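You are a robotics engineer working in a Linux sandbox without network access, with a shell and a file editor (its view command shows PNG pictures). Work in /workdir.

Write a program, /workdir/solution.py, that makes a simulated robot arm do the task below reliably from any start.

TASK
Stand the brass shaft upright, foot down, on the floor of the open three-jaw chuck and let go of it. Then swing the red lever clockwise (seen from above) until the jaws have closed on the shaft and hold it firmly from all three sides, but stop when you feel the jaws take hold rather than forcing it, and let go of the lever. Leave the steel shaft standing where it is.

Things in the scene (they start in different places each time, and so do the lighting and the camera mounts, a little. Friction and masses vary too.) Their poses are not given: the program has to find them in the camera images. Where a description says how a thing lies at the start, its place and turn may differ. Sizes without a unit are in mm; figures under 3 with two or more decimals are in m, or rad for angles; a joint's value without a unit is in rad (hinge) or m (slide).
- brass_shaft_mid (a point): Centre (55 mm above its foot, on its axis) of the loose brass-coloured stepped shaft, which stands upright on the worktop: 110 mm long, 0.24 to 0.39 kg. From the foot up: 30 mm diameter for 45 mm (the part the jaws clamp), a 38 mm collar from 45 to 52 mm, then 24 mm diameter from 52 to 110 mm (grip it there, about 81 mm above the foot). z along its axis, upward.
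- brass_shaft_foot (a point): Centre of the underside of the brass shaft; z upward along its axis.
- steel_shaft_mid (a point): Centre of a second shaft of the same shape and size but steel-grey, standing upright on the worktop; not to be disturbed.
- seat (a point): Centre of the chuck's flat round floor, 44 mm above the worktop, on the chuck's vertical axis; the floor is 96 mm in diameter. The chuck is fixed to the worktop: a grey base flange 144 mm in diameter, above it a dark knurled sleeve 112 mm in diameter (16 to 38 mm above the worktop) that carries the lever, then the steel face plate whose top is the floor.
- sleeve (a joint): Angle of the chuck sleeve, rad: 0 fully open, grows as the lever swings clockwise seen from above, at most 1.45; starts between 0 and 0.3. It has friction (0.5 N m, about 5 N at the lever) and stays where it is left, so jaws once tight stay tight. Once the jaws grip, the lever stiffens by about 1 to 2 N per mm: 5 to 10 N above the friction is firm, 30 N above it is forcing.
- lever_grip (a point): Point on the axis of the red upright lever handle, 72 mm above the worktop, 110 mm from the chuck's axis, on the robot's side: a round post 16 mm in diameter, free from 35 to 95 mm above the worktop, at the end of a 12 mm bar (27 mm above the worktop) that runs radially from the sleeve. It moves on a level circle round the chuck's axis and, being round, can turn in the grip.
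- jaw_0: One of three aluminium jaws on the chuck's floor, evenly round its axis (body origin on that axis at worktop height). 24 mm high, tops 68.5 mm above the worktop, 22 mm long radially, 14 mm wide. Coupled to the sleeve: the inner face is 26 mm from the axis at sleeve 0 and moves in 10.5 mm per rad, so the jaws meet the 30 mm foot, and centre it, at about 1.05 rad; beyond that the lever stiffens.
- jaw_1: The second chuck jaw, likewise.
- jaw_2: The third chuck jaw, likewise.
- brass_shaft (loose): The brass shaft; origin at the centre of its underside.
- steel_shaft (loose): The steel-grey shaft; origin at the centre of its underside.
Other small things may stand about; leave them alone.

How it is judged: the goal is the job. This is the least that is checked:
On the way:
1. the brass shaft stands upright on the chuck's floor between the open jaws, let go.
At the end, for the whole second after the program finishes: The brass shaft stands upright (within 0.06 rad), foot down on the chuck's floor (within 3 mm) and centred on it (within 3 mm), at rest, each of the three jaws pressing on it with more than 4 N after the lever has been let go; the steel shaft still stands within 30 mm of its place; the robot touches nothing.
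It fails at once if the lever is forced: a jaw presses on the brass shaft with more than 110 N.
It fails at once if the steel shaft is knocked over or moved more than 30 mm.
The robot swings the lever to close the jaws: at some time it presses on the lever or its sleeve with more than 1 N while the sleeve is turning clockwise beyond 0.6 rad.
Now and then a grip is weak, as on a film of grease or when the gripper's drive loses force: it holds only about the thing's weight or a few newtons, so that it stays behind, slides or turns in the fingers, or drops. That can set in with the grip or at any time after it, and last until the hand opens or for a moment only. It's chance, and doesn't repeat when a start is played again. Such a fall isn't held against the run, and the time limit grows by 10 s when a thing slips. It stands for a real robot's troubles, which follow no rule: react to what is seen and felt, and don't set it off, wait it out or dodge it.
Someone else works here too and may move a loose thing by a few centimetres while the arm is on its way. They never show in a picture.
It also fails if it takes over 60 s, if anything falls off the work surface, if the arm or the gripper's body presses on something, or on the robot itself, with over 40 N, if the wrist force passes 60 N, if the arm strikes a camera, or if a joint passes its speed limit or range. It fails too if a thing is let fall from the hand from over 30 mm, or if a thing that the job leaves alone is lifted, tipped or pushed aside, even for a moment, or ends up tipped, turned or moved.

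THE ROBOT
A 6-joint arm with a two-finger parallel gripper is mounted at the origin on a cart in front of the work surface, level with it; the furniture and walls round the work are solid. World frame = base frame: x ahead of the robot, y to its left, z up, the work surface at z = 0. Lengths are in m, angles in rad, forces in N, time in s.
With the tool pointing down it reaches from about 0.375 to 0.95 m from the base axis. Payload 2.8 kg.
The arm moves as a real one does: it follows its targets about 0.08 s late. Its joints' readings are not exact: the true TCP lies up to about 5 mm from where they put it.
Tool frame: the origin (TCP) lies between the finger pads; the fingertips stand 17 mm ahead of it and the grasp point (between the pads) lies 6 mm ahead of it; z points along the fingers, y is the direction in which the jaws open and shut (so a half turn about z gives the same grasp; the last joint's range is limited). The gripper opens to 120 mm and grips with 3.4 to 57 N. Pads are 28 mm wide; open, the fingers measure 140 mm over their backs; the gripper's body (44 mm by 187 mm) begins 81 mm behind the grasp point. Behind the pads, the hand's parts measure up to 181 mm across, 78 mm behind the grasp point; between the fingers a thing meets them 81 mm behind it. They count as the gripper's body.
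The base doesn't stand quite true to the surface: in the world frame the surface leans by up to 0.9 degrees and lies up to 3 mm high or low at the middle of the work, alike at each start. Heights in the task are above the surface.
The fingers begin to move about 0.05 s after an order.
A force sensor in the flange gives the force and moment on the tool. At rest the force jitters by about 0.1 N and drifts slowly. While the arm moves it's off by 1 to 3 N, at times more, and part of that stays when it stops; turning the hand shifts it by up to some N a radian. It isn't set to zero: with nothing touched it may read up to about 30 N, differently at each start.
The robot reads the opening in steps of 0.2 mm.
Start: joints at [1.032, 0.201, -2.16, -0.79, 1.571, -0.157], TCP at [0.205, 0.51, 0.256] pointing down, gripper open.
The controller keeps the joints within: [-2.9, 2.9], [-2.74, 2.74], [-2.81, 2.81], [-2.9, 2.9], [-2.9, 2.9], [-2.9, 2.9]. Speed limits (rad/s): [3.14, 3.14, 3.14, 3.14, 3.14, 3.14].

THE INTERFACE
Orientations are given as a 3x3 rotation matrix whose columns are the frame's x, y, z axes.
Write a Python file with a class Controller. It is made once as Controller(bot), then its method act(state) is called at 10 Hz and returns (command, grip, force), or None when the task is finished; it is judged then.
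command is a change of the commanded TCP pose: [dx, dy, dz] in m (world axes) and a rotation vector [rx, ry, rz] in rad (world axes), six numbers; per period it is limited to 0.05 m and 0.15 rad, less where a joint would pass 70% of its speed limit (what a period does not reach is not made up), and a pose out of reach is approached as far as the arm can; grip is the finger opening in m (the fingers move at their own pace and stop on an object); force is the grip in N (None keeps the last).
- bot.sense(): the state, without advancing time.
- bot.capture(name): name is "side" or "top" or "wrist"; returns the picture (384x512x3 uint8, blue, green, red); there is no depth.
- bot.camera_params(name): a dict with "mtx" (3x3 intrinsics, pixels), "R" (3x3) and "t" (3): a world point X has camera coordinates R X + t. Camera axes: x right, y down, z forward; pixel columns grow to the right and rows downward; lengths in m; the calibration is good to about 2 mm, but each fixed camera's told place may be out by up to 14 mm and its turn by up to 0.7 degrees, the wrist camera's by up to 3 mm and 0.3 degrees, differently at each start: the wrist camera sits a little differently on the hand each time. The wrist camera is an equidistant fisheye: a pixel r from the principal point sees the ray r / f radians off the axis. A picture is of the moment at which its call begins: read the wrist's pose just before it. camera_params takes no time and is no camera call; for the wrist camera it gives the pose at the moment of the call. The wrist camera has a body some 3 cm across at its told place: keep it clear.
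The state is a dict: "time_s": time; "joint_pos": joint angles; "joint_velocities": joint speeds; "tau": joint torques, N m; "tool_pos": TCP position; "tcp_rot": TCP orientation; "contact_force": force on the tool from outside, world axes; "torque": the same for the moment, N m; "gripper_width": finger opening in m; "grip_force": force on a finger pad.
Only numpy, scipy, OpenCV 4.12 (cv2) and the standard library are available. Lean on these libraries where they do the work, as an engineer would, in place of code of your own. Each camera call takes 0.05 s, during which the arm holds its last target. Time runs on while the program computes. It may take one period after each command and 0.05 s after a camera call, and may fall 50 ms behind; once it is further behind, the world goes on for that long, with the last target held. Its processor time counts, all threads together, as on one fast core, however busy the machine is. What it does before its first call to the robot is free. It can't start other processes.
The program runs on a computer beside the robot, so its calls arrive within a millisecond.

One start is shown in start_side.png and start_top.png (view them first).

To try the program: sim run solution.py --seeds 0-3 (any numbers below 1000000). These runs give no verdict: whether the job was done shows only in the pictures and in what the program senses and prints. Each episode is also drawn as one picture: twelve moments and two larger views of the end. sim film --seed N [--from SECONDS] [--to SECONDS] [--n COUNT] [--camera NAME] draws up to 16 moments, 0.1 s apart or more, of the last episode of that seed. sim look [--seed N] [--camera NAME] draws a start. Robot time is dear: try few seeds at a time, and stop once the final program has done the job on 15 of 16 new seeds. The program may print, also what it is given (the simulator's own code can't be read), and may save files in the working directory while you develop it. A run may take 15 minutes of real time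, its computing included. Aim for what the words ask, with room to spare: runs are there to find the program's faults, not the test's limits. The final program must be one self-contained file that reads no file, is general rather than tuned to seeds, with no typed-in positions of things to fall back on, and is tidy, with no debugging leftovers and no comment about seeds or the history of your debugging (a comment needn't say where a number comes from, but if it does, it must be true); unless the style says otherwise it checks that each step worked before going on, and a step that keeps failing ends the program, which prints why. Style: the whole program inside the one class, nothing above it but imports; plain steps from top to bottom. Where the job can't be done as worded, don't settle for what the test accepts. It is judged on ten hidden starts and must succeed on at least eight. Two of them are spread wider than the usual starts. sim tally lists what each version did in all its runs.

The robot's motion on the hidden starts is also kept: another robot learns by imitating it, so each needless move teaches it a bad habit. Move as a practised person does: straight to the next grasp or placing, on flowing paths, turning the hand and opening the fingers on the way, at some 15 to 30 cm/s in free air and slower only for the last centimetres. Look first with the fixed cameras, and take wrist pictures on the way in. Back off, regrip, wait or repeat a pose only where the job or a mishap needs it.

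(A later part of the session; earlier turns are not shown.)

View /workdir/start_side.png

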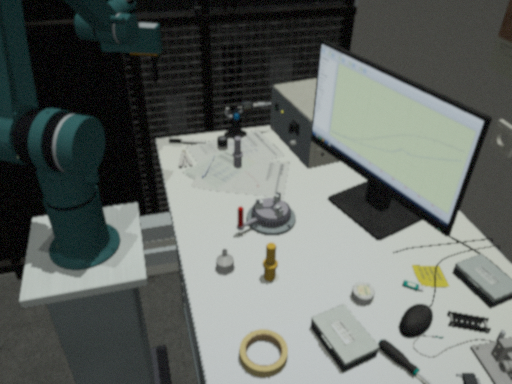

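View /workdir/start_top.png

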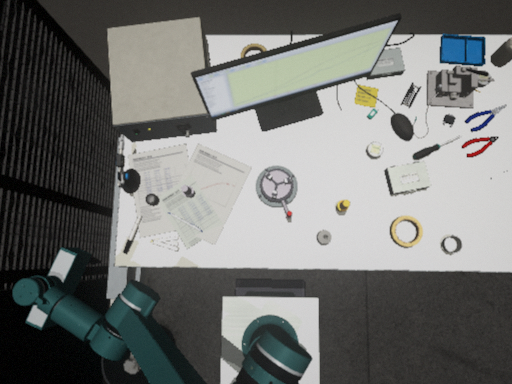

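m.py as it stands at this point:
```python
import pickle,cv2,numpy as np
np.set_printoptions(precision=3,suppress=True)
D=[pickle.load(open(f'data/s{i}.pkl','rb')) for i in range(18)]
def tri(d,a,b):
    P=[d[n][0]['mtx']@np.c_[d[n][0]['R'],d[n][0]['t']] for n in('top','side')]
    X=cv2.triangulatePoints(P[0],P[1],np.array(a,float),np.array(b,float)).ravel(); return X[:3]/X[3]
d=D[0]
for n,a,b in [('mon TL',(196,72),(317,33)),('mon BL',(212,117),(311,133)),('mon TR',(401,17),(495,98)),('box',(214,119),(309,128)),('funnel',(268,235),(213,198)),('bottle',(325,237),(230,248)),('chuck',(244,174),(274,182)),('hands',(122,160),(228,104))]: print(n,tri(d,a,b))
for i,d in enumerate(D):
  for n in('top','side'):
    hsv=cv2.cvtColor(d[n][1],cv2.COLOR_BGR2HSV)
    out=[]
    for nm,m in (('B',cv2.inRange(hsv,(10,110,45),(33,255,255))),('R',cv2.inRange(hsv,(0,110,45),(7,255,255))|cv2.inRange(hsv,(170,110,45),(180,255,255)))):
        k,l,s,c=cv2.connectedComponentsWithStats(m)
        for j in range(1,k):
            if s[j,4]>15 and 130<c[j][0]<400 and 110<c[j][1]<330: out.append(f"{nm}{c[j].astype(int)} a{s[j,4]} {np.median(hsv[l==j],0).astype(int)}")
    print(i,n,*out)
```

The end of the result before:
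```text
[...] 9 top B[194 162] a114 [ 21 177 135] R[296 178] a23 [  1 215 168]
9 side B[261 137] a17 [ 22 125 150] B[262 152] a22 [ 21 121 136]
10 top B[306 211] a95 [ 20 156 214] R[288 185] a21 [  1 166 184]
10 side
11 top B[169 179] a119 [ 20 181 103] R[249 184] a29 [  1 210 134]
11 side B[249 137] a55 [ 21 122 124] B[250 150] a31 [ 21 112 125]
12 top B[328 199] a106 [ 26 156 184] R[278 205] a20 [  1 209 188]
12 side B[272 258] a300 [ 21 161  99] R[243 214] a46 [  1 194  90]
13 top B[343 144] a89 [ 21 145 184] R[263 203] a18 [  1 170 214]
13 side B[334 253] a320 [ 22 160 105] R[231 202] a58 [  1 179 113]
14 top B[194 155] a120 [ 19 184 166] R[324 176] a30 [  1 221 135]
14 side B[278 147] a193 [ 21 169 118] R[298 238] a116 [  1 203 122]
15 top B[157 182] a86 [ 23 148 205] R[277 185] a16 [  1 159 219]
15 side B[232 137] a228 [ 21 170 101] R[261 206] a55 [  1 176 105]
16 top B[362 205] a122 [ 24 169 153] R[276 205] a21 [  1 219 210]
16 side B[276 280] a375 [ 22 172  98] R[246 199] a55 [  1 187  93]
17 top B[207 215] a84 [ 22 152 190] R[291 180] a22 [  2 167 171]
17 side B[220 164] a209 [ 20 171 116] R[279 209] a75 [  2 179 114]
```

```bash
cd /workdir; cat > proto.py <<'E'
import cv2, pickle, time
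import numpy as np
from scipy.interpolate import BSpline
from scipy.ndimage import map_coordinates
from scipy.spatial.transform import Rotation
class Controller:
    def __init__(self,bot):
        self.bot=bot; self.log=[]; self.views=[]; self.steps=self.run(); self.grip=.06; self.force=40
    def act(self,s):
        self.s=s
        r=next(self.steps,None)
        self.log.append((s,r))
        if r is None: pickle.dump((self.log,self.views),open('data/p_%d.pkl'%time.time_ns(),'wb'))
        return r
    def look(self,n):
        v=dict(self.bot.camera_params(n)); v['st']=self.bot.sense(); v['name']=n; v['image']=self.bot.capture(n); self.views.append(v); return v
    def blob(self,v,m,z):
        k,l,s,c=cv2.connectedComponentsWithStats(m); best=None
        for j in range(1,k):
            d=v['R'].T@np.linalg.solve(v['mtx'],[*c[j],1]); o=-v['R'].T@v['t']; p=o+d*(z-o[2])/d[2]
            if .35<p[0]<.68 and abs(p[1])<.4 and (best is None or s[j,4]>best[0]): best=(s[j,4],p)
        return best[1]
    def go(self,p,yaw,T,snap=0):
        p0=self.p.copy(); y0=self.yaw; n=int(T*10)
        for i in range(1,n+1):
            u=(1-np.cos(np.pi*i/n))/2; q=p0+(np.array(p)-p0)*u; y=y0+(yaw-y0)*u
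            R=Rotation.from_euler('xz',[np.pi,y]); c=np.r_[q-self.p,(R*self.R.inv()).as_rotvec()]
            self.p,self.yaw,self.R=q,y,R
            yield c,self.grip,self.force
            if snap and (n-i)%snap==0: self.look('wrist')
    def run(self):
        self.p=self.s['tool_pos'].copy(); self.R=Rotation.from_matrix(self.s['tcp_rot']); self.yaw=np.arctan2(self.s['tcp_rot'][1,0],self.s['tcp_rot'][0,0])
        v=self.look('top'); self.look('side'); h=cv2.cvtColor(v['image'],cv2.COLOR_BGR2HSV)
        b=self.blob(v,cv2.inRange(h,(10,125,45),(33,255,255)),.06); l=self.blob(v,cv2.inRange(h,(0,110,45),(7,255,255)),.08)
        print(b,l)
        yield from self.go([*b[:2],.19],.3,3,6)
        yield from self.go([*b[:2],.14],.3,.8,4)
        yield from self.go([*b[:2],.14],.3,.6,6)
        yield from self.go([*b[:2],.20],.3,.6)
        yield from self.go([l[0]+.1,l[1]+.04,.2],.3,1.6,4)
        self.grip=.024
        yield from self.go([l[0]+.1,l[1]+.04,.16],.3,1,10)
        self.grip=.05
        yield from self.go([l[0],l[1],.15],.3,1,5)
        yield from self.go([l[0],l[1],.15],.3,.5)
E
sim run proto.py --seeds 8-10
cat > m.py <<'E'
import pickle,cv2,numpy as np,glob
np.set_printoptions(precision=1,suppress=True,linewidth=200)
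rows=[]
for f in sorted(glob.glob('data/p_*')):
    log,V=pickle.load(open(f,'rb')); V=V[2:]
    rows.append(np.vstack([V[i]['image'] for i in (4,7,10,12,14)]))
cv2.imwrite('pics/z.png',np.hstack(rows))
from scipy.spatial.transform import Rotation as Ro
p=log[0][0]['tool_pos'].copy(); R=Ro.from_matrix(log[0][0]['tcp_rot'])
for s,r in log[:-1]:
    print('%.2f'%s['time_s'],(s['tool_pos']-p)*1e3,r[0][:3]*1e3,(Ro.from_matrix(s['tcp_rot'])*R.inv()).as_rotvec()*1e3,s['contact_force'],'%.1f'%(s['gripper_width']*1e3)); p+=r[0][:3]; R=Ro.from_rotvec(r[0][3:])*R
E
python3 m.py
```

View /workdir/pics/z.png

```text
seed 8: ran (11.25 s)
  peaks (forces smoothed over 0.04 s; joint_speed as a share of its limit): {'wrist_N': 3.4, 'joint_speed': 0.14}; upsets: ['brass_shaft was moved 16 mm at 2.7 s']
  printed:
    [0.56172351 0.30511906 0.06      ] [0.45678558 0.00718074 0.08      ]
seed 9: ran (11.25 s)
  peaks (forces smoothed over 0.04 s; joint_speed as a share of its limit): {'wrist_N': 4.07, 'joint_speed': 0.17}; upsets: ['brass_shaft was moved 22 mm at 2.6 s']
  printed:
    [0.59331349 0.26556166 0.06      ] [ 0.53567586 -0.08087365  0.08      ]
seed 10: ran (11.25 s)
  peaks (forces smoothed over 0.04 s; joint_speed as a share of its limit): {'wrist_N': 4.13, 'joint_speed': 0.34}
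  printed:
    [ 0.40282904 -0.1489361   0.06      ] [ 0.48972285 -0.09035147  0.08      ]
seed 8 drawn, picture: /workdir/pics/film_21_8.png
seed 9 drawn, picture: /workdir/pics/film_21_9.png
seed 10 drawn, picture: /workdir/pics/film_21_10.png
3 run
0.00 [0. 0. 0.] [ 1.1 -0.7 -0.2] [0. 0. 0.] [-3.8 -2.5 -5.1] 120.0
0.20 [-0.8  1.1  0.6] [ 3.2 -2.  -0.5] [-7.4  4.4  2.4] [-5.3 -3.  -5.8] 113.9
0.30 [-2.3  4.6  3.4] [ 5.3 -3.3 -0.8] [ 5.1 -2.8  8.3] [-5.1 -1.9 -4.7] 89.1
0.40 [-3.4  5.8  4. ] [ 7.3 -4.5 -1.2] [ 6.9 -4.1 11.9] [-4.6 -3.1 -5.3] 65.4
0.50 [-4.1  6.9  4.6] [ 9.3 -5.7 -1.5] [ 8.3 -5.2 14.8] [-4.8 -3.9 -5.4] 60.8
0.60 [-5.   7.7  5. ] [11.1 -6.9 -1.8] [ 8.7 -5.7 16.8] [-5.1 -1.8 -4.7] 60.0
0.70 [-5.9  8.5  5.5] [12.9 -7.9 -2. ] [ 9.4 -6.5 18.8] [-4.8 -2.5 -4.5] 60.0
0.85 [-6.9  9.3  6.6] [14.5 -8.9 -2.3] [11.3 -7.3 20.6] [-5.2 -1.5 -4.6] 60.0
0.95 [-8.1 10.4  8. ] [15.9 -9.8 -2.5] [12.3 -9.5 23.9] [-4.  -2.8 -5.6] 60.0
1.05 [-8.7 11.2  9.5] [ 17.1 -10.6  -2.7] [ 14.2 -11.9  25.9] [-4.4 -2.9 -4.8] 60.0
1.15 [-9.6 11.6  9.5] [ 18.2 -11.2  -2.9] [ 13.3 -12.   27.8] [-3.5 -3.3 -5.5] 60.0
1.25 [-10.3  12.1   9.7] [ 19.1 -11.8  -3. ] [ 12.9 -12.6  29.5] [-5.8 -3.1 -6.2] 60.0
1.35 [-11.2  12.2   9.5] [ 19.7 -12.2  -3.1] [ 11.9 -12.7  30.9] [-3.2 -3.1 -5.7] 60.0
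1.50 [-13.3  11.3   7.3] [ 20.2 -12.5  -3.2] [ 9.4 -8.5 31.6] [-6.4 -1.  -5. ] 60.0
1.60 [-15.7  10.9   5.4] [ 20.4 -12.6  -3.2] [ 5.1 -5.8 34.2] [-5.4 -4.3 -6.3] 60.0
1.70 [-15.4  11.1   5.7] [ 20.4 -12.6  -3.2] [ 5.1 -7.  34.1] [-5.  -3.8 -4.3] 60.0
1.80 [-15.4  11.1   5.6] [ 20.2 -12.5  -3.2] [ 4.6 -7.  33.9] [-4.4 -5.2 -5.1] 60.0
1.90 [-15.3  11.1   5.6] [ 19.7 -12.2  -3.1] [ 4.2 -7.  33.4] [-4.1 -3.8 -5.2] 60.0
2.00 [-15.1  11.    5.4] [ 19.1 -11.8  -3. ] [ 3.9 -7.1 32.7] [-3.4 -4.8 -5.3] 60.0
2.15 [-14.2  11.7   5.4] [ 18.2 -11.2  -2.9] [ 5.6 -6.8 31.3] [-7.7 -1.1 -5.2] 60.0
2.25 [-12.6  11.7   6.2] [ 17.1 -10.6  -2.7] [ 4.8 -9.9 30.6] [-4.5 -2.6 -3.9] 60.0
2.35 [-11.2  11.2   6.1] [15.9 -9.8 -2.5] [  4.8 -11.5  28.4] [-5.1 -5.  -5.5] 60.0
2.45 [-9.  11.   6.7] [14.5 -8.9 -2.3] [  6.  -14.9  25.9] [-4.5 -3.3 -4.5] 60.0
2.55 [-7.4 10.5  6.6] [12.9 -7.9 -2. ] [  5.8 -15.3  23.3] [-5.  -4.2 -5.5] 60.0
2.65 [-6.7  9.5  5.7] [11.1 -6.9 -1.8] [  4.5 -12.9  20.6] [-4.5 -4.  -4.7] 60.0
2.80 [-5.8  9.1  5.1] [ 9.3 -5.7 -1.5] [  4.  -11.2  17.7] [-6.5 -3.1 -4.7] 60.0
2.90 [-4.4  7.9  5.3] [ 7.3 -4.5 -1.2] [  2.8 -12.1  15.2] [-4.2 -3.2 -4.3] 60.0
3.00 [-2.9  7.   4.8] [ 5.3 -3.3 -0.8] [  2.6 -11.6  11.9] [-5.1 -4.9 -5.9] 60.0
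3.10 [-1.5  5.9  4.4] [ 3.2 -2.  -0.5] [  1.9 -11.2   8.4] [-5.9 -4.5 -5.7] 60.0
3.20 [-0.1  5.   4.2] [ 1.1 -0.7 -0.2] [  1.8 -11.2   5.1] [-4.6 -4.4 -5.6] 60.0
3.30 [1.4 4.1 4. ] [ 0.   0.  -1.9] [  1.8 -11.2   1.8] [-5.7 -4.6 -5.7] 60.0
3.45 [2.  3.9 5.6] [ 0.   0.  -5.4] [  1.9 -10.9   0.3] [-6.2 -4.7 -6. ] 60.0
3.55 [1.6 3.7 7.8] [ 0.   0.  -8.1] [ 0.7 -7.1  0.3] [-5.5 -5.3 -5.8] 60.0
3.65 [ 3.7  4.3 11.4] [ 0.   0.  -9.6] [  2.2 -12.1   0.3] [-5.7 -3.7 -5.1] 60.0
3.75 [ 4.6  4.6 13.1] [ 0.   0.  -9.6] [  3.1 -15.    0.2] [-6.2 -5.2 -5.4] 60.0
3.90 [ 2.6  4.  10.5] [ 0.   0.  -8.1] [  1.2 -10.9   0.4] [-5.8 -5.  -4.7] 60.0
4.00 [ 3.3  3.8 10.8] [ 0.   0.  -5.4] [  1.7 -13.3  -0. ] [-4.6 -3.7 -5.6] 60.0
4.10 [1.6 3.5 6.9] [ 0.   0.  -1.9] [ 0.5 -8.8  0.2] [-6.  -5.1 -7.2] 60.0
4.20 [1.8 3.6 4.6] [0. 0. 0.] [ 0.8 -9.6  0.3] [-6.4 -4.2 -5.7] 60.0
4.35 [2.3 3.8 4.1] [0. 0. 0.] [  1.4 -11.7   0.3] [-5.8 -4.3 -4.8] 60.0
4.45 [2.3 3.7 4. ] [0. 0. 0.] [  1.3 -11.6   0.1] [-6.1 -4.4 -5.2] 60.0
4.55 [2.4 3.8 4.2] [0. 0. 0.] [  1.5 -12.    0.2] [-5.9 -4.3 -4.6] 60.0
4.65 [2.3 3.8 4. ] [0. 0. 0.] [  1.4 -11.6   0.2] [-5.9 -4.5 -4.9] 60.0
4.75 [2.4 3.7 4.1] [0. 0. 0.] [  1.4 -11.9   0.2] [-5.7 -4.8 -5. ] 60.0
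4.85 [2.1 3.6 3.9] [0. 0. 4.] [  1.2 -11.3   0.2] [-5.9 -4.7 -5.1] 60.0
5.00 [ 1.9  3.6 -0.3] [ 0.  0. 11.] [  1.2 -11.1   0.2] [-5.5 -4.6 -4.9] 60.0
5.10 [ 0.1  2.8 -9.2] [ 0.  0. 15.] [-0.6 -5.  -0.1] [-5.5 -4.5 -6.7] 60.0
5.20 [ -0.9   2.3 -11.7] [ 0.  0. 15.] [-0.9 -4.5 -0.5] [-6.5 -4.8 -5.1] 60.0
5.30 [ -0.8   2.3 -11. ] [ 0.  0. 11.] [-0.5 -5.8 -0.5] [-4.5 -5.3 -7. ] 60.0
5.40 [-0.   2.7 -6.8] [0. 0. 4.] [ 0.6 -9.  -0.3] [-4.5 -4.9 -5. ] 60.0
5.50 [ 0.6  2.9 -0.7] [ 0.4 -2.9  0. ] [  1.  -10.5  -0.3] [-7.1 -4.4 -4.9] 60.0
5.60 [0.8 5.5 2.9] [ 1.2 -8.7  0. ] [  1.4 -10.9  -1.2] [-6.  -3.8 -4.6] 60.0
5.70 [ 0.9 10.1  3. ] [  2.  -14.2   0. ] [ 1.2 -9.9 -0.9] [-6.2 -4.8 -6.9] 60.0
5.80 [ 2.9 14.5  5.7] [  2.6 -19.1   0. ] [  2.  -13.8  -0.3] [-5.4 -4.1 -5.1] 60.0
5.90 [ 0.3 17.1  3.6] [  3.2 -23.2   0. ] [-0.1 -7.  -0. ] [-5.8 -3.6 -6.4] 60.0
6.05 [-0.3 20.4  4.1] [  3.7 -26.5   0. ] [ 3.  -9.4  2.2] [-5.7 -0.1 -5.8] 60.0
6.15 [-0.3 22.6  4. ] [  4.  -28.7   0. ] [ 1.  -9.8  0.7] [-5.6 -4.8 -6.5] 60.0
6.25 [-0.6 24.2  4.1] [  4.1 -29.9   0. ] [ 0.6 -9.8  0.3] [-5.3 -3.7 -5.7] 60.0
6.35 [-0.7 24.8  4.2] [  4.1 -29.9   0. ] [ 0.2 -9.9 -0.1] [-6.4 -3.6 -5.9] 60.0
6.50 [-1.  26.   4.2] [  4.  -28.7   0. ] [ 5.  -9.9  3.2] [-4.7  2.8 -4.8] 60.0
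6.60 [-0.7 24.8  4.2] [  3.7 -26.5   0. ] [  1.9 -10.3   0.6] [-5.5 -4.3 -6.3] 60.0
6.70 [-1.3 22.9  4.3] [  3.2 -23.2   0. ] [  1.4 -10.6  -0.2] [-4.4 -5.2 -6.1] 60.0
6.80 [-2.9 20.6  4.3] [  2.6 -19.1   0. ] [  1.1 -10.5  -0.5] [-6.2 -5.1 -6.7] 60.0
6.95 [-0.1 18.3  7.8] [  2.  -14.2   0. ] [  3.1 -19.6   2.3] [-6.  -1.1 -4.9] 60.0
7.05 [ 0.5 14.   6.3] [ 1.2 -8.7  0. ] [  1.  -16.4  -0.1] [-5.3 -5.  -5.8] 60.0
7.15 [1.1 9.7 5.1] [ 0.4 -2.9  0. ] [  1.2 -14.   -0.9] [-5.2 -6.5 -6. ] 60.0
7.25 [1.7 5.5 4.5] [ 0.  0. -1.] [  1.4 -12.8  -1.1] [-6.  -5.  -6.7] 60.0
7.40 [2.1 3.9 5. ] [ 0.   0.  -2.8] [  1.9 -11.9   0.3] [-5.7 -4.4 -5.2] 53.7
7.50 [1.8 3.8 6. ] [ 0.   0.  -4.4] [ 2.4 -9.2  0.2] [-6.  -5.1 -5.5] 31.0
7.60 [1.9 3.9 7. ] [ 0.   0.  -5.6] [ 2.9 -7.2  0.4] [-6.2 -4.4 -5.6] 24.9
7.70 [4.2 3.5 9.9] [ 0.   0.  -6.2] [  1.6 -13.6   0.4] [-5.7 -4.3 -4.8] 24.2
7.80 [ 4.2  3.4 10.2] [ 0.  -0.  -6.2] [  1.4 -14.2   0.3] [-5.7 -4.5 -5.8] 23.9
7.90 [2.9 3.6 8.8] [ 0.   0.  -5.6] [  2.  -11.4   0.3] [-5.7 -4.1 -6.1] 23.9
8.00 [2.6 3.7 8.1] [ 0.   0.  -4.4] [  2.1 -11.2   0.4] [-5.9 -4.5 -5.8] 23.9
8.10 [2.3 3.8 7. ] [ 0.   0.  -2.8] [  2.1 -10.9   0.4] [-6.  -5.3 -5.8] 23.9
8.20 [2.2 3.8 5.8] [ 0.  0. -1.] [  2.1 -10.7   0.3] [-6.1 -4.8 -5.8] 23.9
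8.30 [2.1 3.8 4.5] [-2.4 -1.  -0.2] [  2.1 -10.7   0.3] [-5.9 -4.6 -5.9] 23.9
8.45 [4.3 4.8 4.3] [-7.1 -2.8 -0.7] [  2.  -12.2   0.3] [-5.7 -4.6 -5.7] 30.3
8.55 [6.9 6.2 1.8] [-11.1  -4.4  -1.1] [ 2.8 -8.   0.9] [-5.3 -5.2 -4.6] 46.8
8.65 [8.5 7.4 0.3] [-13.9  -5.6  -1.4] [ 3.6 -3.8  0.7] [-5.8 -3.7 -6.6] 49.5
8.75 [11.6  7.8  2.5] [-15.5  -6.2  -1.5] [ 2.6 -7.9  0.5] [-5.5 -4.6 -4.8] 50.0
8.85 [12.5  8.2  2.7] [-15.5  -6.2  -1.5] [ 2.6 -7.4  0.3] [-4.9 -4.9 -5.9] 50.0
9.00 [12.5  8.1  3.5] [-13.9  -5.6  -1.4] [ 2.5 -9.3  0.9] [-4.4 -3.2 -5.6] 50.0
9.10 [12.4  7.7  3.9] [-11.1  -4.4  -1.1] [ 1.6 -9.8  0.4] [-6.8 -4.9 -6.1] 50.0
9.20 [9.8 6.8 3.6] [-7.1 -2.8 -0.7] [ 1.7 -8.8 -0.1] [-6.2 -4.9 -5.3] 50.0
9.30 [7.  5.6 3.5] [-2.4 -1.  -0.2] [ 1.5 -9.1 -0.4] [-5.9 -4.4 -6.4] 50.0
9.40 [3.7 4.1 3.6] [0. 0. 0.] [ 1.2 -9.8 -0.5] [-6.  -4.6 -6. ] 50.0
9.55 [2.4 3.4 4. ] [0. 0. 0.] [  0.9 -11.3   0.1] [-5.  -4.8 -5.5] 50.0
9.65 [2.4 3.4 4.1] [0. 0. 0.] [  0.8 -11.4   0.1] [-5.4 -5.  -5.6] 50.0
9.75 [2.4 3.5 4.2] [0. 0. 0.] [  1.4 -11.8   0.1] [-5.5 -4.8 -5.1] 50.0
9.85 [2.5 3.5 4.2] [0. 0. 0.] [  1.3 -11.9   0.1] [-5.4 -5.1 -5. ] 50.0
```

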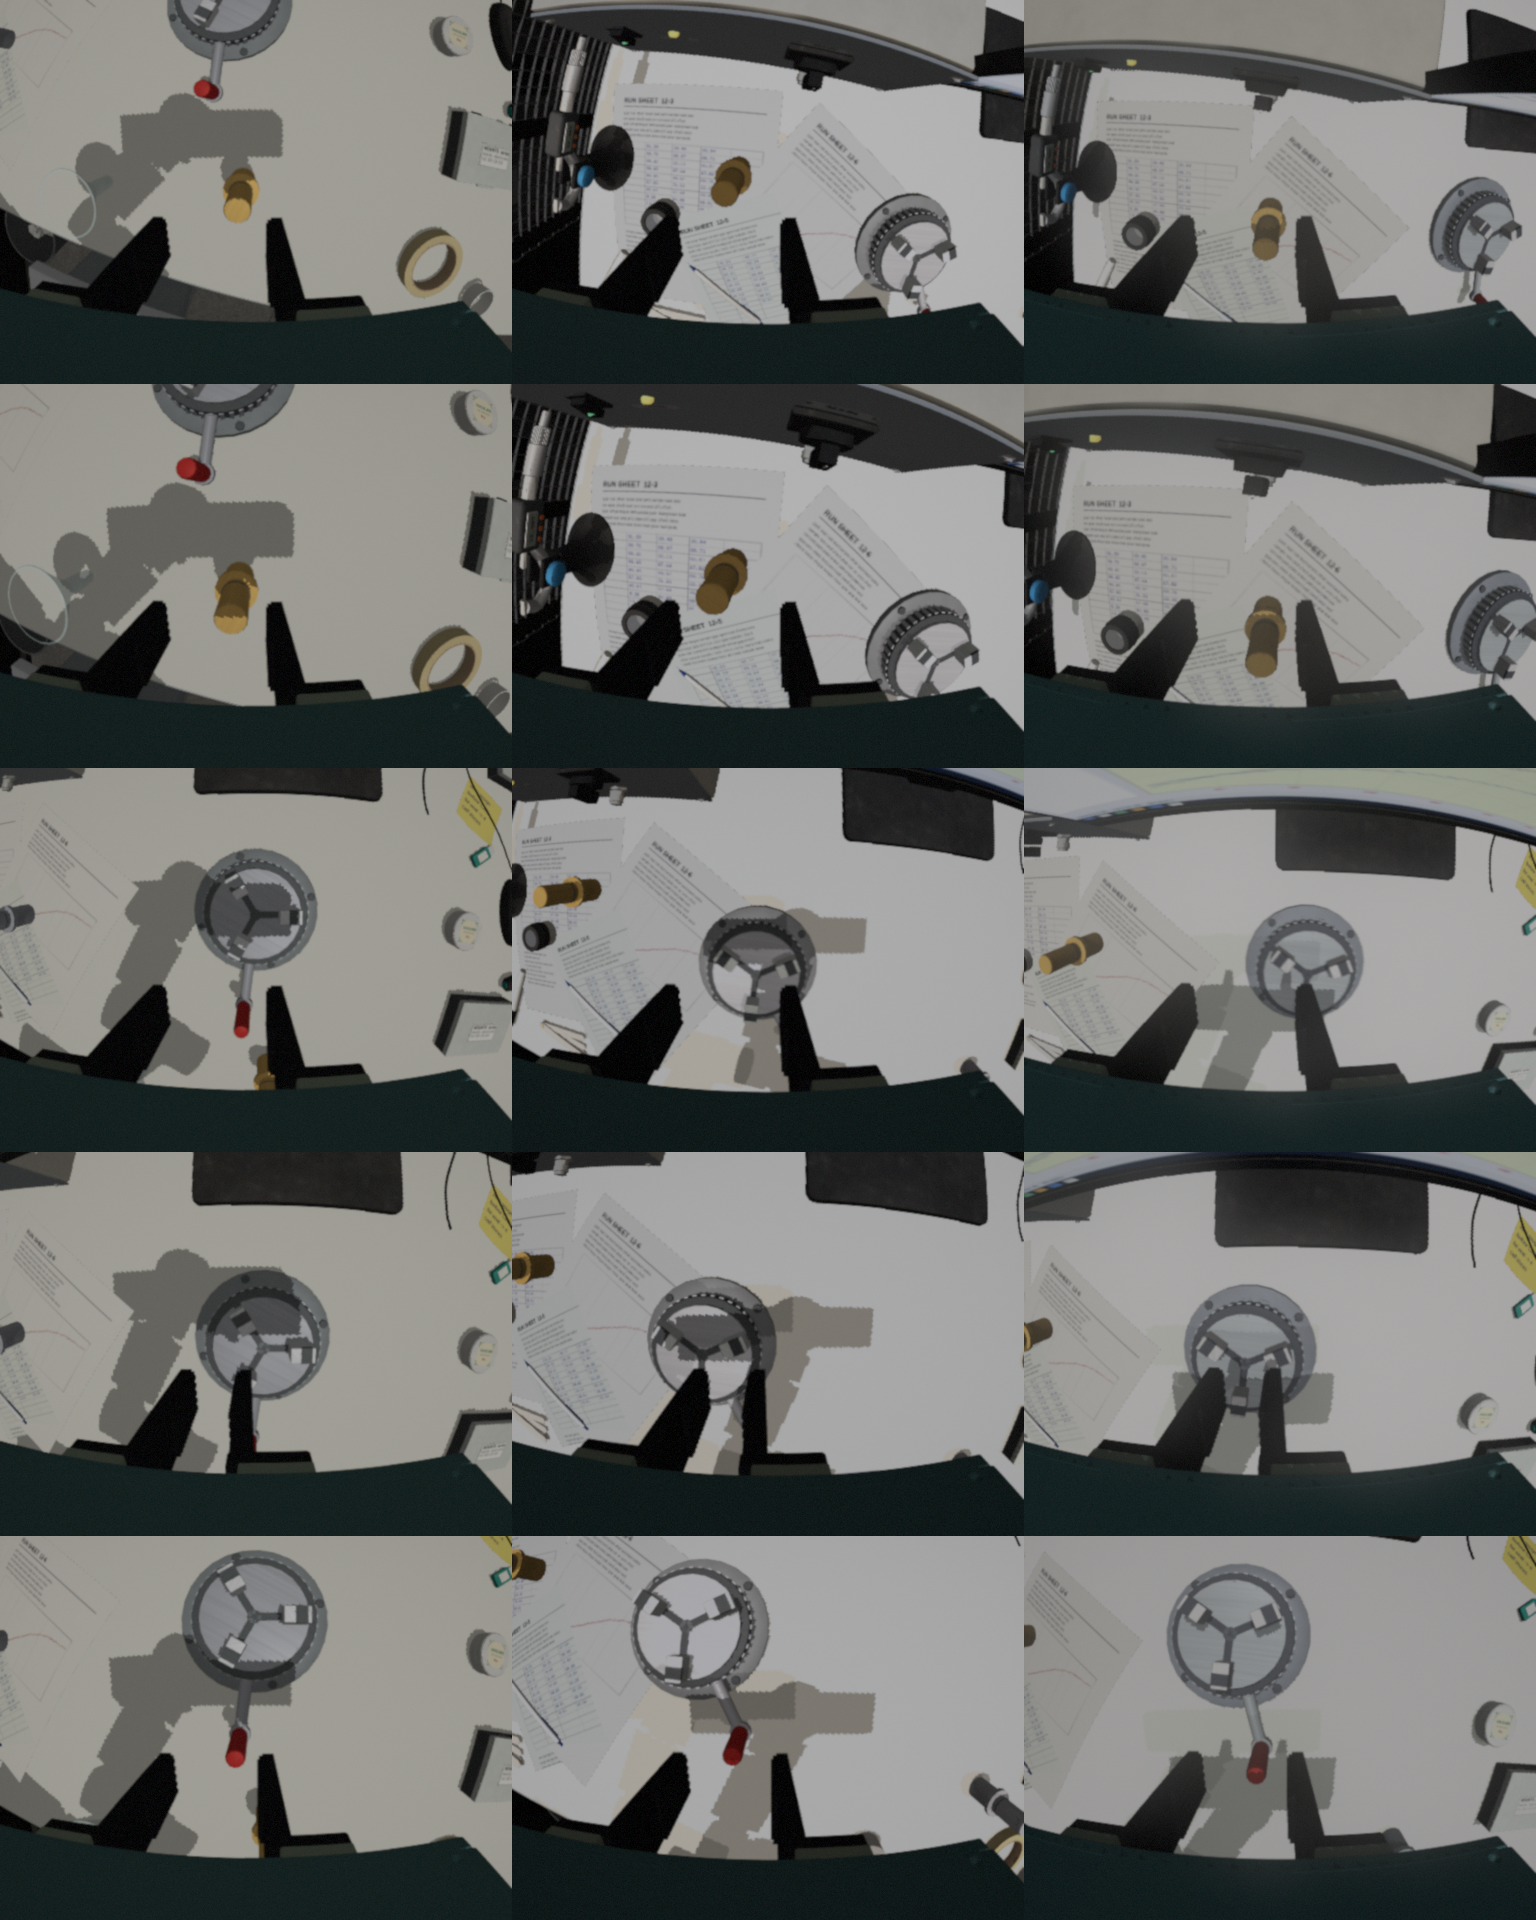

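```bash
cd /workdir; cat > vis.py <<'E'
import cv2
import numpy as np
from scipy.ndimage import map_coordinates
from scipy.optimize import least_squares
from scipy.spatial.transform import Rotation
class V:
    UP = np.array([0.0, 0.0, 1.0])
    # Round things: stacked cylinders (radius, from, to) and OpenCV hue (middle, half range).
    SHAFT = {"parts": [(0.015, 0.0, 0.045), (0.019, 0.045, 0.052), (0.012, 0.052, 0.110)],
             "middle": 0.055, "hue": (21, 10)}
    HANDLE = {"parts": [(0.008, 0.035, 0.095)], "middle": 0.065, "hue": (0, 8)}
    LEVER_RADIUS = 0.110
    FLOOR_HEIGHT = 0.044
    # ---------------------------------------------------------------- cameras

    def look(self, name):
        """Take a picture and keep it together with the camera's pose."""
        view = {key: np.asarray(value) for key, value in self.bot.camera_params(name).items()}
        view["hand"] = self.bot.sense()
        view["image"] = self.bot.capture(name)
        view["eye"] = -view["R"].T @ view["t"]
        view["fisheye"] = name == "wrist"
        return view

    @staticmethod
    def project(view, points):
        """World points to pixels."""
        local = points @ view["R"].T + view["t"]
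        across, depth = local[..., :2], local[..., 2:]
        if view["fisheye"]:
            off_axis = np.linalg.norm(across, axis=-1, keepdims=True) + 1e-12
            plane = across * np.arctan2(off_axis, depth) / off_axis
        else:
            plane = across / depth
        return plane * np.diag(view["mtx"])[:2] + view["mtx"][:2, 2]

    @staticmethod
    def unproject(view, pixel, height):
        """The world point at this height that a pixel sees."""
        plane = (pixel - view["mtx"][:2, 2]) / np.diag(view["mtx"])[:2]
        if view["fisheye"]:
            angle = np.linalg.norm(plane) + 1e-12
            plane = plane * np.tan(angle) / angle
        ray = view["R"].T @ np.append(plane, 1.0)
        return view["eye"] + ray * (height - view["eye"][2]) / ray[2]

    @staticmethod
    def level(angle):
        """Level unit vectors with these headings."""
        return np.stack([np.cos(angle), np.sin(angle), np.zeros_like(angle)], axis=-1)

    @staticmethod
    def colour_mask(view, thing):
        """Pixels of the thing's colour, after taking out the light's tint and the haze."""
        image = cv2.GaussianBlur(view["image"], (3, 3), 0.6).astype(np.float32)
        sample = image[::6, ::6].reshape(-1, 3)
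        sample = sample[np.argsort(sample.sum(axis=1))]
        black = sample[:len(sample) // 30].mean()
        white = np.median(sample[-len(sample) // 4:], axis=0) - black
        image = np.clip((image - black) * (200 / white), 0, 255).astype(np.uint8)
        hue, saturation, value = cv2.split(cv2.cvtColor(image, cv2.COLOR_BGR2HSV))
        middle, spread = thing["hue"]
        right_hue = np.abs((hue.astype(np.int16) - middle + 90) % 180 - 90) <= spread
        return (right_hue & (saturation > 95) & (value > 30)).astype(np.uint8)

    def silhouette(self, view, thing, foot, axis):
        """One convex outline in the picture for each cylinder of the thing."""
        across = np.linalg.svd(axis[None])[2][1:]
        circle = self.level(np.linspace(0, 2 * np.pi, 24, endpoint=False))[:, :2] @ across
        outlines = []
        for radius, *ends in thing["parts"]:
            rims = np.vstack([foot + end * axis + radius * circle for end in ends])
            pixels = self.project(view, rims)
            corners = cv2.convexHull(pixels.astype(np.float32), returnPoints=False)
            outlines.append(pixels[corners.ravel()])
        return outlines

    def fit_outline(self, view, thing, contour, foot, axis, freedom):
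        """Fit the thing to a blob; freedom is how far foot and axis may stray from the guess.

        Returns the overlap of blob and fitted silhouette (0 to 1), the foot and the axis.
        """
        edge = contour[::1 + len(contour) // 90, 0].astype(float)
        middle = foot + thing["middle"] * axis

        def pose(change):
            tilted = axis + (change * freedom)[3:]
            tilted /= np.linalg.norm(tilted)
            return middle + (change * freedom)[:3] - thing["middle"] * tilted, tilted

        def misfit(change):
            distances = []
            for outline in self.silhouette(view, thing, *pose(change)):
                normals = (np.roll(outline, -1, axis=0) - outline)[:, ::-1] * [1, -1]
                normals /= np.linalg.norm(normals, axis=1, keepdims=True)
                distances.append((edge @ normals.T - (outline * normals).sum(axis=1)).max(axis=1))
            return np.append(np.min(distances, axis=0) + 0.5, change)

        foot, axis = pose(least_squares(misfit, np.zeros(6), loss="cauchy", f_scale=1.5,
                                        max_nfev=15, ftol=1e-3).x)
        blob, model = np.zeros((2, *view["image"].shape[:2]), np.uint8)
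        cv2.drawContours(blob, [contour], 0, 1, cv2.FILLED)
        for outline in self.silhouette(view, thing, foot, axis):
            cv2.fillConvexPoly(model, np.round(outline).astype(np.int32), 1)
        return cv2.countNonZero(blob & model) / cv2.countNonZero(blob | model), foot, axis

    def blobs(self, view, thing, height, near, within):
        """Blobs of the thing's colour near a place: (contour, world point at this height)."""
        contours, _ = cv2.findContours(self.colour_mask(view, thing), cv2.RETR_EXTERNAL,
                                       cv2.CHAIN_APPROX_NONE)
        found = []
        for contour in contours:
            if cv2.contourArea(contour) > (60 if view["fisheye"] else 6):
                point = self.unproject(view, contour[:, 0].mean(axis=0), height)
                if np.linalg.norm((point - near)[:2]) < within:
                    found.append((contour, point))
        return found

    def find_upright(self, view, thing, near, within):
        """Fits of the thing standing at the height of near, best first: (overlap, foot)."""
        freedom = [0.02, 0.02, 0, 0, 0, 0]
        fits = [self.fit_outline(view, thing, contour, point - thing["middle"] * self.UP,
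                                 self.UP, freedom)[:2]
                for contour, point in self.blobs(view, thing, near[2] + thing["middle"], near, within)]
        return sorted(fits, key=lambda fit: -fit[0])

    def find_chuck(self, view, guesses):
        """Pick the guess that best fits the rims of floor and flange, and refine it on them.

        Returns the share of the rims that was seen and the chuck's axis at worktop height.
        """
        grey = cv2.cvtColor(view["image"], cv2.COLOR_BGR2GRAY).astype(np.float32)
        shade = np.log(cv2.GaussianBlur(grey, (3, 3), 0.7) + 10)
        spokes = self.level(np.linspace(0, 2 * np.pi, 40, endpoint=False))
        facing = spokes @ (view["eye"] - guesses.mean(axis=0)) > 0.072
        rims = np.vstack([0.048 * spokes + self.FLOOR_HEIGHT * self.UP,
                          0.072 * spokes + np.outer(np.where(facing, 0.0, self.FH), self.UP)])
        to_bright = np.vstack([-spokes, spokes])

        def contrast(points, gap):
            pixels = self.project(view, np.stack([points + gap * to_bright, points - gap * to_bright]))
            bright, dark = map_coordinates(shade, [pixels[..., 1], pixels[..., 0]], order=1,
                                           cval=np.nan)
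            return np.nan_to_num(bright - dark)

        scores = np.clip(contrast(guesses[:, None] + rims, 0.003), -0.25, 0.25).sum(axis=1)
        centre = guesses[np.argmax(scores)]
        for span in (0.006, 0.003):
            probes = centre + rims + np.linspace(-span, span, 25)[:, None, None] * to_bright
            steps = contrast(probes, 0.001)
            seen = steps.max(axis=0) > 0.05
            if seen.mean() < 0.25:
                return 0.0, centre
            edges = probes[steps.argmax(axis=0), np.arange(len(rims))][seen]
            pixels = self.project(view, edges)
            normals = self.project(view, edges + 0.001 * to_bright[seen]) - pixels
            normals /= np.linalg.norm(normals, axis=1, keepdims=True)

            def misfit(place):
                off = ((self.project(view, place + rims[seen]) - pixels) * normals).sum(axis=1)
                return np.append(off, place[2] / 0.006)

            fit = least_squares(misfit, centre, loss="cauchy", f_scale=0.6, x_scale=0.001, max_nfev=15)
            centre = fit.x
        return np.sum(np.abs(fit.fun[:-1]) < 0.8) / len(rims), centre
    FH=.014
E
cat > t.py <<'E'
import pickle,cv2,numpy as np,glob,time
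from vis import V
np.set_printoptions(precision=1,suppress=True,linewidth=200)
c=V()
def mk(p,im,n):
    v=dict(p); v['image']=im; v['eye']=-v['R'].T@v['t']; v['fisheye']=n=='wrist'; return v
res={}
for i in range(18):
    d=pickle.load(open(f'data/s{i}.pkl','rb')); top,side=[mk(*d[n],n) for n in('top','side')]
    t=time.process_time(); o=[]
    for th in(c.SHAFT,c.HANDLE):
        A=c.find_upright(top,th,np.zeros(3),.85); B=c.find_upright(side,th,np.zeros(3),.85)
        print(i,[('%.2f'%a,(b[:2]*1e3).astype(int).tolist()) for a,b in A[:2]],'|',[('%.2f'%a,(b[:2]*1e3).astype(int).tolist()) for a,b in B[:2]])
        o.append(max(((a+b,p) for a,p in A for b,q in B if np.linalg.norm(p-q)<.06),key=lambda x:x[0])[1])
    q,ch=c.find_chuck(top,o[1]+.11*c.level(np.linspace(-np.pi,np.pi,240)))
    print('    chuck',q,ch*1e3,'%.1f'%(np.linalg.norm((ch-o[1])[:2])*1e3),'%.2f'%np.arctan2(*(ch-o[1])[1::-1]),'t %.2f'%(time.process_time()-t)); res[i]=(*o,ch)
g=np.mgrid[-.03:.031:.003,-.03:.031:.003,0:1].reshape(3,-1).T
rows=[]
for f,i in zip(sorted(glob.glob('data/p_*')),(10,8,9)):
    log,W=pickle.load(open(f,'rb')); print(i)
    for w in W[4:]:
        v=mk(w,w['image'],'wrist'); t=time.process_time()
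        a=c.find_upright(v,c.SHAFT,res[i][0],.08)[:1]; t1=time.process_time(); b=c.find_upright(v,c.HANDLE,res[i][1],.05)[:1]; t2=time.process_time();q=c.find_chuck(v,res[i][2]+g)
        print(*['%s %.2f %s'%(n,x[0][0],x[0][1]*1e3) for n,x in zip('SLC',(a,b,[q])) if x],'  ms %d %d'%((t1-t)*1e3,(time.process_time()-t2)*1e3))
E
OMP_NUM_THREADS=1 python3 t.py
```

```text
0 [('0.77', [550, -221]), ('0.14', [378, -466])] | [('0.66', [537, -217])]
0 [('0.62', [457, 58])] | [('0.46', [440, 56])]
    chuck 0.9125 [562.5  90.6  -5.4] 110.0 0.30 t 0.17
1 [('0.73', [422, -356]), ('0.15', [379, -422])] | [('0.73', [434, -384])]
1 [('0.55', [424, 1])] | [('0.62', [437, -31])]
    chuck 0.9375 [515.4  68.4 -18.9] 112.5 0.63 t 0.16
2 [('0.80', [462, -349]), ('0.17', [366, -456])] | [('0.72', [463, -332])]
2 [('0.56', [468, 55])] | [('0.48', [466, 65])]
    chuck 0.9 [577.6  72.    0.8] 110.4 0.15 t 0.16
3 [('0.74', [621, -305]), ('0.07', [369, -430])] | [('0.68', [623, -292])]
3 [('0.60', [524, -207])] | [('0.61', [527, -202])]
    chuck 0.925 [ 621.9 -156.1   -1.6] 110.1 0.48 t 0.12
4 [('0.73', [444, -248])] | [('0.56', [456, -250])]
4 [('0.57', [474, -8])] | [('0.31', [472, -16])]
    chuck 0.9 [586.7   2.7 -17.8] 112.8 0.10 t 0.12
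5 [('0.71', [496, 169]), ('0.06', [366, -441])] | [('0.60', [494, 190]), ('0.09', [367, -444])]
5 [('0.45', [464, -55])] | [('0.54', [461, -43])]
    chuck 0.9625 [574.  -36.1 -11.7] 110.7 0.17 t 0.15
6 [('0.66', [455, 215])] | [('0.57', [473, 245])]
6 [('0.38', [497, -96])] | [('0.51', [502, -71])]
    chuck 0.9125 [597.8 -66.4   1.1] 104.9 0.29 t 0.11
7 [('0.74', [466, -369]), ('0.03', [371, -445])] | [('0.64', [458, -353])]
7 [('0.55', [470, 114])] | [('0.17', [466, 127])]
    chuck 0.9125 [575.9 148.4  -2.7] 111.0 0.31 t 0.12
8 [('0.68', [564, 307]), ('0.11', [387, -438])] | [('0.48', [566, 309])]
8 [('0.57', [458, 5])] | [('0.39', [458, -4])]
    chuck 0.9 [541.6  78.9  -0.8] 110.4 0.72 t 0.11
9 [('0.70', [595, 266]), ('0.11', [376, -445])] | [('0.40', [567, 296])]
9 [('0.46', [538, -82])] | [('0.09', [527, -55])]
    chuck 0.9125 [632.9 -26.3  -1.1] 109.4 0.54 t 0.14
10 [('0.72', [403, -149]), ('0.09', [357, -440])] | []
Traceback (most recent call last):
  File "/workdir/t.py", line 14, in <module>
    o.append(max(((a+b,p) for a,p in A for b,q in B if np.linalg.norm(p-q)<.06),key=lambda x:x[0])[1])
             ~~~^^^^^^^^^^^^^^^^^^^^^^^^^^^^^^^^^^^^^^^^^^^^^^^^^^^^^^^^^^^^^^^^^^^^^^^^^^^^^^^^^^
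ValueError: max() iterable argument is empty
```

```bash
cd /workdir; sed -i 's/o.append(max.*/o.append(A[0][1])/; s/saturation > 95/saturation > 85/' t.py vis.py; OMP_NUM_THREADS=1 python3 t.py | tail -n +25; for h in .008 .011 .016; do sed "s/^c=V()/c=V();c.FH=$h/" t.py > t2.py; echo $h; OMP_NUM_THREADS=1 python3 t2.py | tail -5; done
```

```text
8 [('0.72', [564, 307]), ('0.28', [338, -451])] | [('0.53', [564, 302]), ('0.15', [355, -510])]
8 [('0.62', [458, 5])] | [('0.51', [459, -2])]
    chuck 0.8875 [541.7  78.8  -0.7] 110.7 0.72 t 0.22
9 [('0.72', [595, 266]), ('0.29', [373, -446])] | [('0.44', [558, 265])]
9 [('0.52', [537, -81])] | [('0.21', [519, -75])]
    chuck 0.9125 [632.9 -26.2  -1.2] 110.0 0.52 t 0.13
10 [('0.76', [403, -149]), ('0.28', [338, -434])] | [('0.02', [431, -82])]
10 [('0.51', [492, -91])] | [('0.30', [485, -68])]
    chuck 0.9125 [601.4 -72.7  -7.6] 110.4 0.17 t 0.16
11 [('0.72', [523, 326]), ('0.29', [324, -443])] | [('0.56', [544, 361])]
11 [('0.60', [506, 61])] | [('0.27', [519, 78])]
    chuck 0.9 [616.2  87.7 -19.1] 113.3 0.24 t 0.13
12 [('0.74', [462, -208]), ('0.28', [338, -431])] | [('0.68', [454, -205]), ('0.10', [342, -495])]
12 [('0.55', [435, -40])] | [('0.56', [423, -42])]
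    chuck 0.9125 [540.2  -4.3  -1. ] 110.6 0.33 t 0.14
13 [('0.72', [630, -245])] | [('0.69', [614, -243]), ('0.09', [345, -501])]
13 [('0.57', [435, 27])] | [('0.54', [416, 22])]
    chuck 0.95 [540.1  63.1   0.4] 110.0 0.33 t 0.12
14 [('0.74', [624, 256]), ('0.28', [342, -432])] | [('0.68', [618, 237]), ('0.12', [351, -508])]
14 [('0.60', [541, -177])] | [('0.77', [536, -196])]
    chuck 0.975 [ 631.7 -114.2   -2.4] 110.0 0.62 t 0.14
15 [('0.68', [514, 374])] | [('0.77', [513, 375]), ('0.12', [364, -447])]
15 [('0.41', [503, -22])] | [('0.47', [490, -28])]
    chuck 0.8875 [605.7 -15.   -1.1] 102.1 0.07 t 0.18
16 [('0.74', [420, -329]), ('0.30', [340, -461])] | [('0.73', [435, -320]), ('0.12', [356, -506])]
16 [('0.60', [417, -38])] | [('0.52', [429, -34])]
    chuck 0.95 [521.4  -4.7  -0.8] 109.4 0.31 t 0.16
17 [('0.67', [380, 205]), ('0.30', [377, -419])] | [('0.64', [382, 187]), ('0.13', [352, -455])]
17 [('0.45', [486, -68])] | [('0.54', [488, -87])]
    chuck 0.9125 [593.4 -43.5  -2.9] 110.0 0.23 t 0.19
10
S 0.79 [ 397.8 -155.4   -0. ] L 0.72 [484.3 -94.5  -0. ] C 0.55 [597.  -82.6  -9.8]   ms 35 34
S 0.86 [ 398.8 -152.5   -0. ] L 0.73 [485.5 -94.2  -0. ] C 0.47 [595.9 -76.7  -6.6]   ms 27 28
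S 0.87 [ 399.9 -152.8   -0. ] L 0.76 [486.5 -95.8  -0. ] C 0.46 [596.1 -74.8  -5.9]   ms 34 28
S 0.86 [ 399.8 -152.9   -0. ] L 0.80 [486.5 -96.1  -0. ] C 0.42 [596.2 -74.7  -5.8]   ms 39 26
S 0.87 [ 400. -153.   -0.] L 0.80 [486.8 -96.2  -0. ] C 0.36 [596.5 -74.9  -5.1]   ms 39 26
S 0.88 [ 400. -153.   -0.] L 0.79 [486.8 -96.1  -0. ] C 0.36 [596.5 -74.9  -5. ]   ms 35 27
S 0.86 [ 399.4 -152.8   -0. ] L 0.81 [486.6 -95.2  -0. ] C 0.55 [595.6 -75.   -5.5]   ms 34 27
S 0.81 [ 399.2 -153.5   -0. ] L 0.76 [487.5 -94.8  -0. ] C 0.85 [594.9 -75.9  -5.3]   ms 29 31
S 0.32 [ 426.1 -139.4   -0. ] L 0.77 [487.8 -94.7  -0. ] C 0.76 [594.5 -76.4  -5.3]   ms 39 35
S 0.10 [ 459.6 -121.1   -0. ] L 0.79 [488.1 -94.6  -0. ] C 0.71 [594.1 -76.6  -5.6]   ms 29 31
C 0.66 [594.4 -76.9  -5.2]   ms 9 33
L 0.79 [488.  -94.8  -0. ] C 0.69 [594.6 -76.5  -5. ]   ms 10 34
S 0.07 [ 375.4 -133.    -0. ] L 0.79 [487.8 -95.   -0. ] C 0.75 [594.9 -76.3  -4.6]   ms 59 30
8
S 0.79 [558.3 305.7  -0. ] C 0.46 [535.3  75.1  -6.7]   ms 27 30
S 0.82 [557.7 310.9  -0. ] C 0.49 [533.4  79.6  -4.6]   ms 44 27
S 0.82 [566.8 323.2  -0. ] C 0.47 [532.6  80.9  -4. ]   ms 39 29
S 0.82 [565.2 323.4  -0. ] C 0.44 [532.7  81.6  -3. ]   ms 35 29
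S 0.84 [567.1 323.2  -0. ] C 0.39 [532.9  82.   -1.6]   ms 29 34
S 0.84 [567.1 323.4  -0. ] C 0.45 [532.9  81.9  -0.2]   ms 30 34
S 0.81 [566.8 322.   -0. ] L 0.24 [449.1   9.5  -0. ] C 0.51 [532.9  81.2  -3.2]   ms 37 30
S 0.81 [565.3 324.   -0. ] C 0.61 [533.3  82.5  -2.4]   ms 24 25
S 0.82 [565.6 325.9  -0. ] C 0.64 [534.5  84.8  -0.4]   ms 20 25
S 0.86 [565.6 328.2  -0. ] L 0.83 [452.5  13.5  -0. ] C 0.66 [534.4  85.6  -2.4]   ms 25 36
S 0.87 [566.1 327.8  -0. ] C 0.59 [534.5  85.8  -0.7]   ms 44 24
S 0.86 [566.1 328.2  -0. ] L 0.84 [452.4  13.4  -0. ] C 0.61 [534.4  85.7  -4.9]   ms 40 30
S 0.58 [568.7 305.8  -0. ] L 0.78 [453.2  13.4  -0. ] C 0.56 [535.  86.  -2.]   ms 32 31
9
S 0.22 [574.8 258.9  -0. ] L 0.66 [519.1 -93.9  -0. ] C 0.40 [616.6 -46.6  -7. ]   ms 56 31
S 0.55 [553.3 244.1  -0. ] C 0.53 [613.9 -39.5  -2.4]   ms 27 30
S 0.23 [558.6 247.5  -0. ] C 0.59 [613.2 -38.8  -3.4]   ms 134 34
S 0.22 [526.  234.8  -0. ] C 0.56 [613.1 -38.   -2.5]   ms 62 33
S 0.65 [552.7 246.5  -0. ] C 0.49 [613.2 -38.4  -2.1]   ms 23 32
S 0.54 [546.5 245.6  -0. ] C 0.47 [613.2 -38.3  -2.1]   ms 34 37
S 0.21 [562.9 245.8  -0. ] L 0.32 [516.6 -93.2  -0. ] C 0.53 [613.4 -38.1  -2.3]   ms 62 31
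S 0.76 [553.9 249.6  -0. ] L 0.51 [516.8 -92.6  -0. ] C 0.69 [613.7 -36.5  -1.9]   ms 25 33
S 0.76 [554. 252.  -0.] C 0.72 [614.4 -34.3  -0.8]   ms 26 40
S 0.83 [554.1 255.2  -0. ] L 0.71 [519.1 -87.9  -0. ] C 0.71 [614.4 -33.   -1.7]   ms 33 41
S 0.49 [565.5 226.   -0. ] C 0.60 [614.3 -32.8  -0.7]   ms 31 28
S 0.21 [584.2 186.5  -0. ] L 0.75 [518.7 -87.8  -0. ] C 0.65 [614.1 -32.8  -2.5]   ms 31 31
S 0.02 [559.1 177.2  -0. ] L 0.75 [519.3 -87.6  -0. ] C 0.78 [614.9 -32.4  -1.2]   ms 45 39
.008
S 0.76 [554. 252.  -0.] C 0.90 [614.7 -34.3   2.1]   ms 21 25
S 0.83 [554.1 255.2  -0. ] L 0.71 [519.1 -87.9  -0. ] C 0.88 [614.7 -32.8   1.6]   ms 32 31
S 0.49 [565.5 226.   -0. ] C 0.74 [614.7 -32.7   2.2]   ms 31 29
S 0.21 [584.2 186.5  -0. ] L 0.75 [518.7 -87.8  -0. ] C 0.88 [614.3 -32.9   2.1]   ms 37 30
S 0.02 [559.1 177.2  -0. ] L 0.75 [519.3 -87.6  -0. ] C 0.88 [614.9 -32.4   2.1]   ms 53 25
.011
S 0.76 [554. 252.  -0.] C 0.86 [614.6 -34.3   0.5]   ms 25 31
S 0.83 [554.1 255.2  -0. ] L 0.71 [519.1 -87.9  -0. ] C 0.89 [614.5 -32.9  -0. ]   ms 32 29
S 0.49 [565.5 226.   -0. ] C 0.75 [614.5 -32.7   0.5]   ms 32 27
S 0.21 [584.2 186.5  -0. ] L 0.75 [518.7 -87.8  -0. ] C 0.86 [614.1 -32.9   0.4]   ms 35 28
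S 0.02 [559.1 177.2  -0. ] L 0.75 [519.3 -87.6  -0. ] C 0.91 [614.9 -32.4   0.5]   ms 55 31
.016
S 0.76 [554. 252.  -0.] C 0.62 [614.4 -34.2  -0.1]   ms 23 28
S 0.83 [554.1 255.2  -0. ] L 0.71 [519.1 -87.9  -0. ] C 0.69 [614.1 -33.   -5.2]   ms 24 24
S 0.49 [565.5 226.   -0. ] C 0.62 [614.3 -32.7   0.1]   ms 22 30
S 0.21 [584.2 186.5  -0. ] L 0.75 [518.7 -87.8  -0. ] C 0.64 [614.1 -32.8  -4.8]   ms 28 24
S 0.02 [559.1 177.2  -0. ] L 0.75 [519.3 -87.6  -0. ] C 0.69 [615.  -32.5  -4.1]   ms 47 26
```

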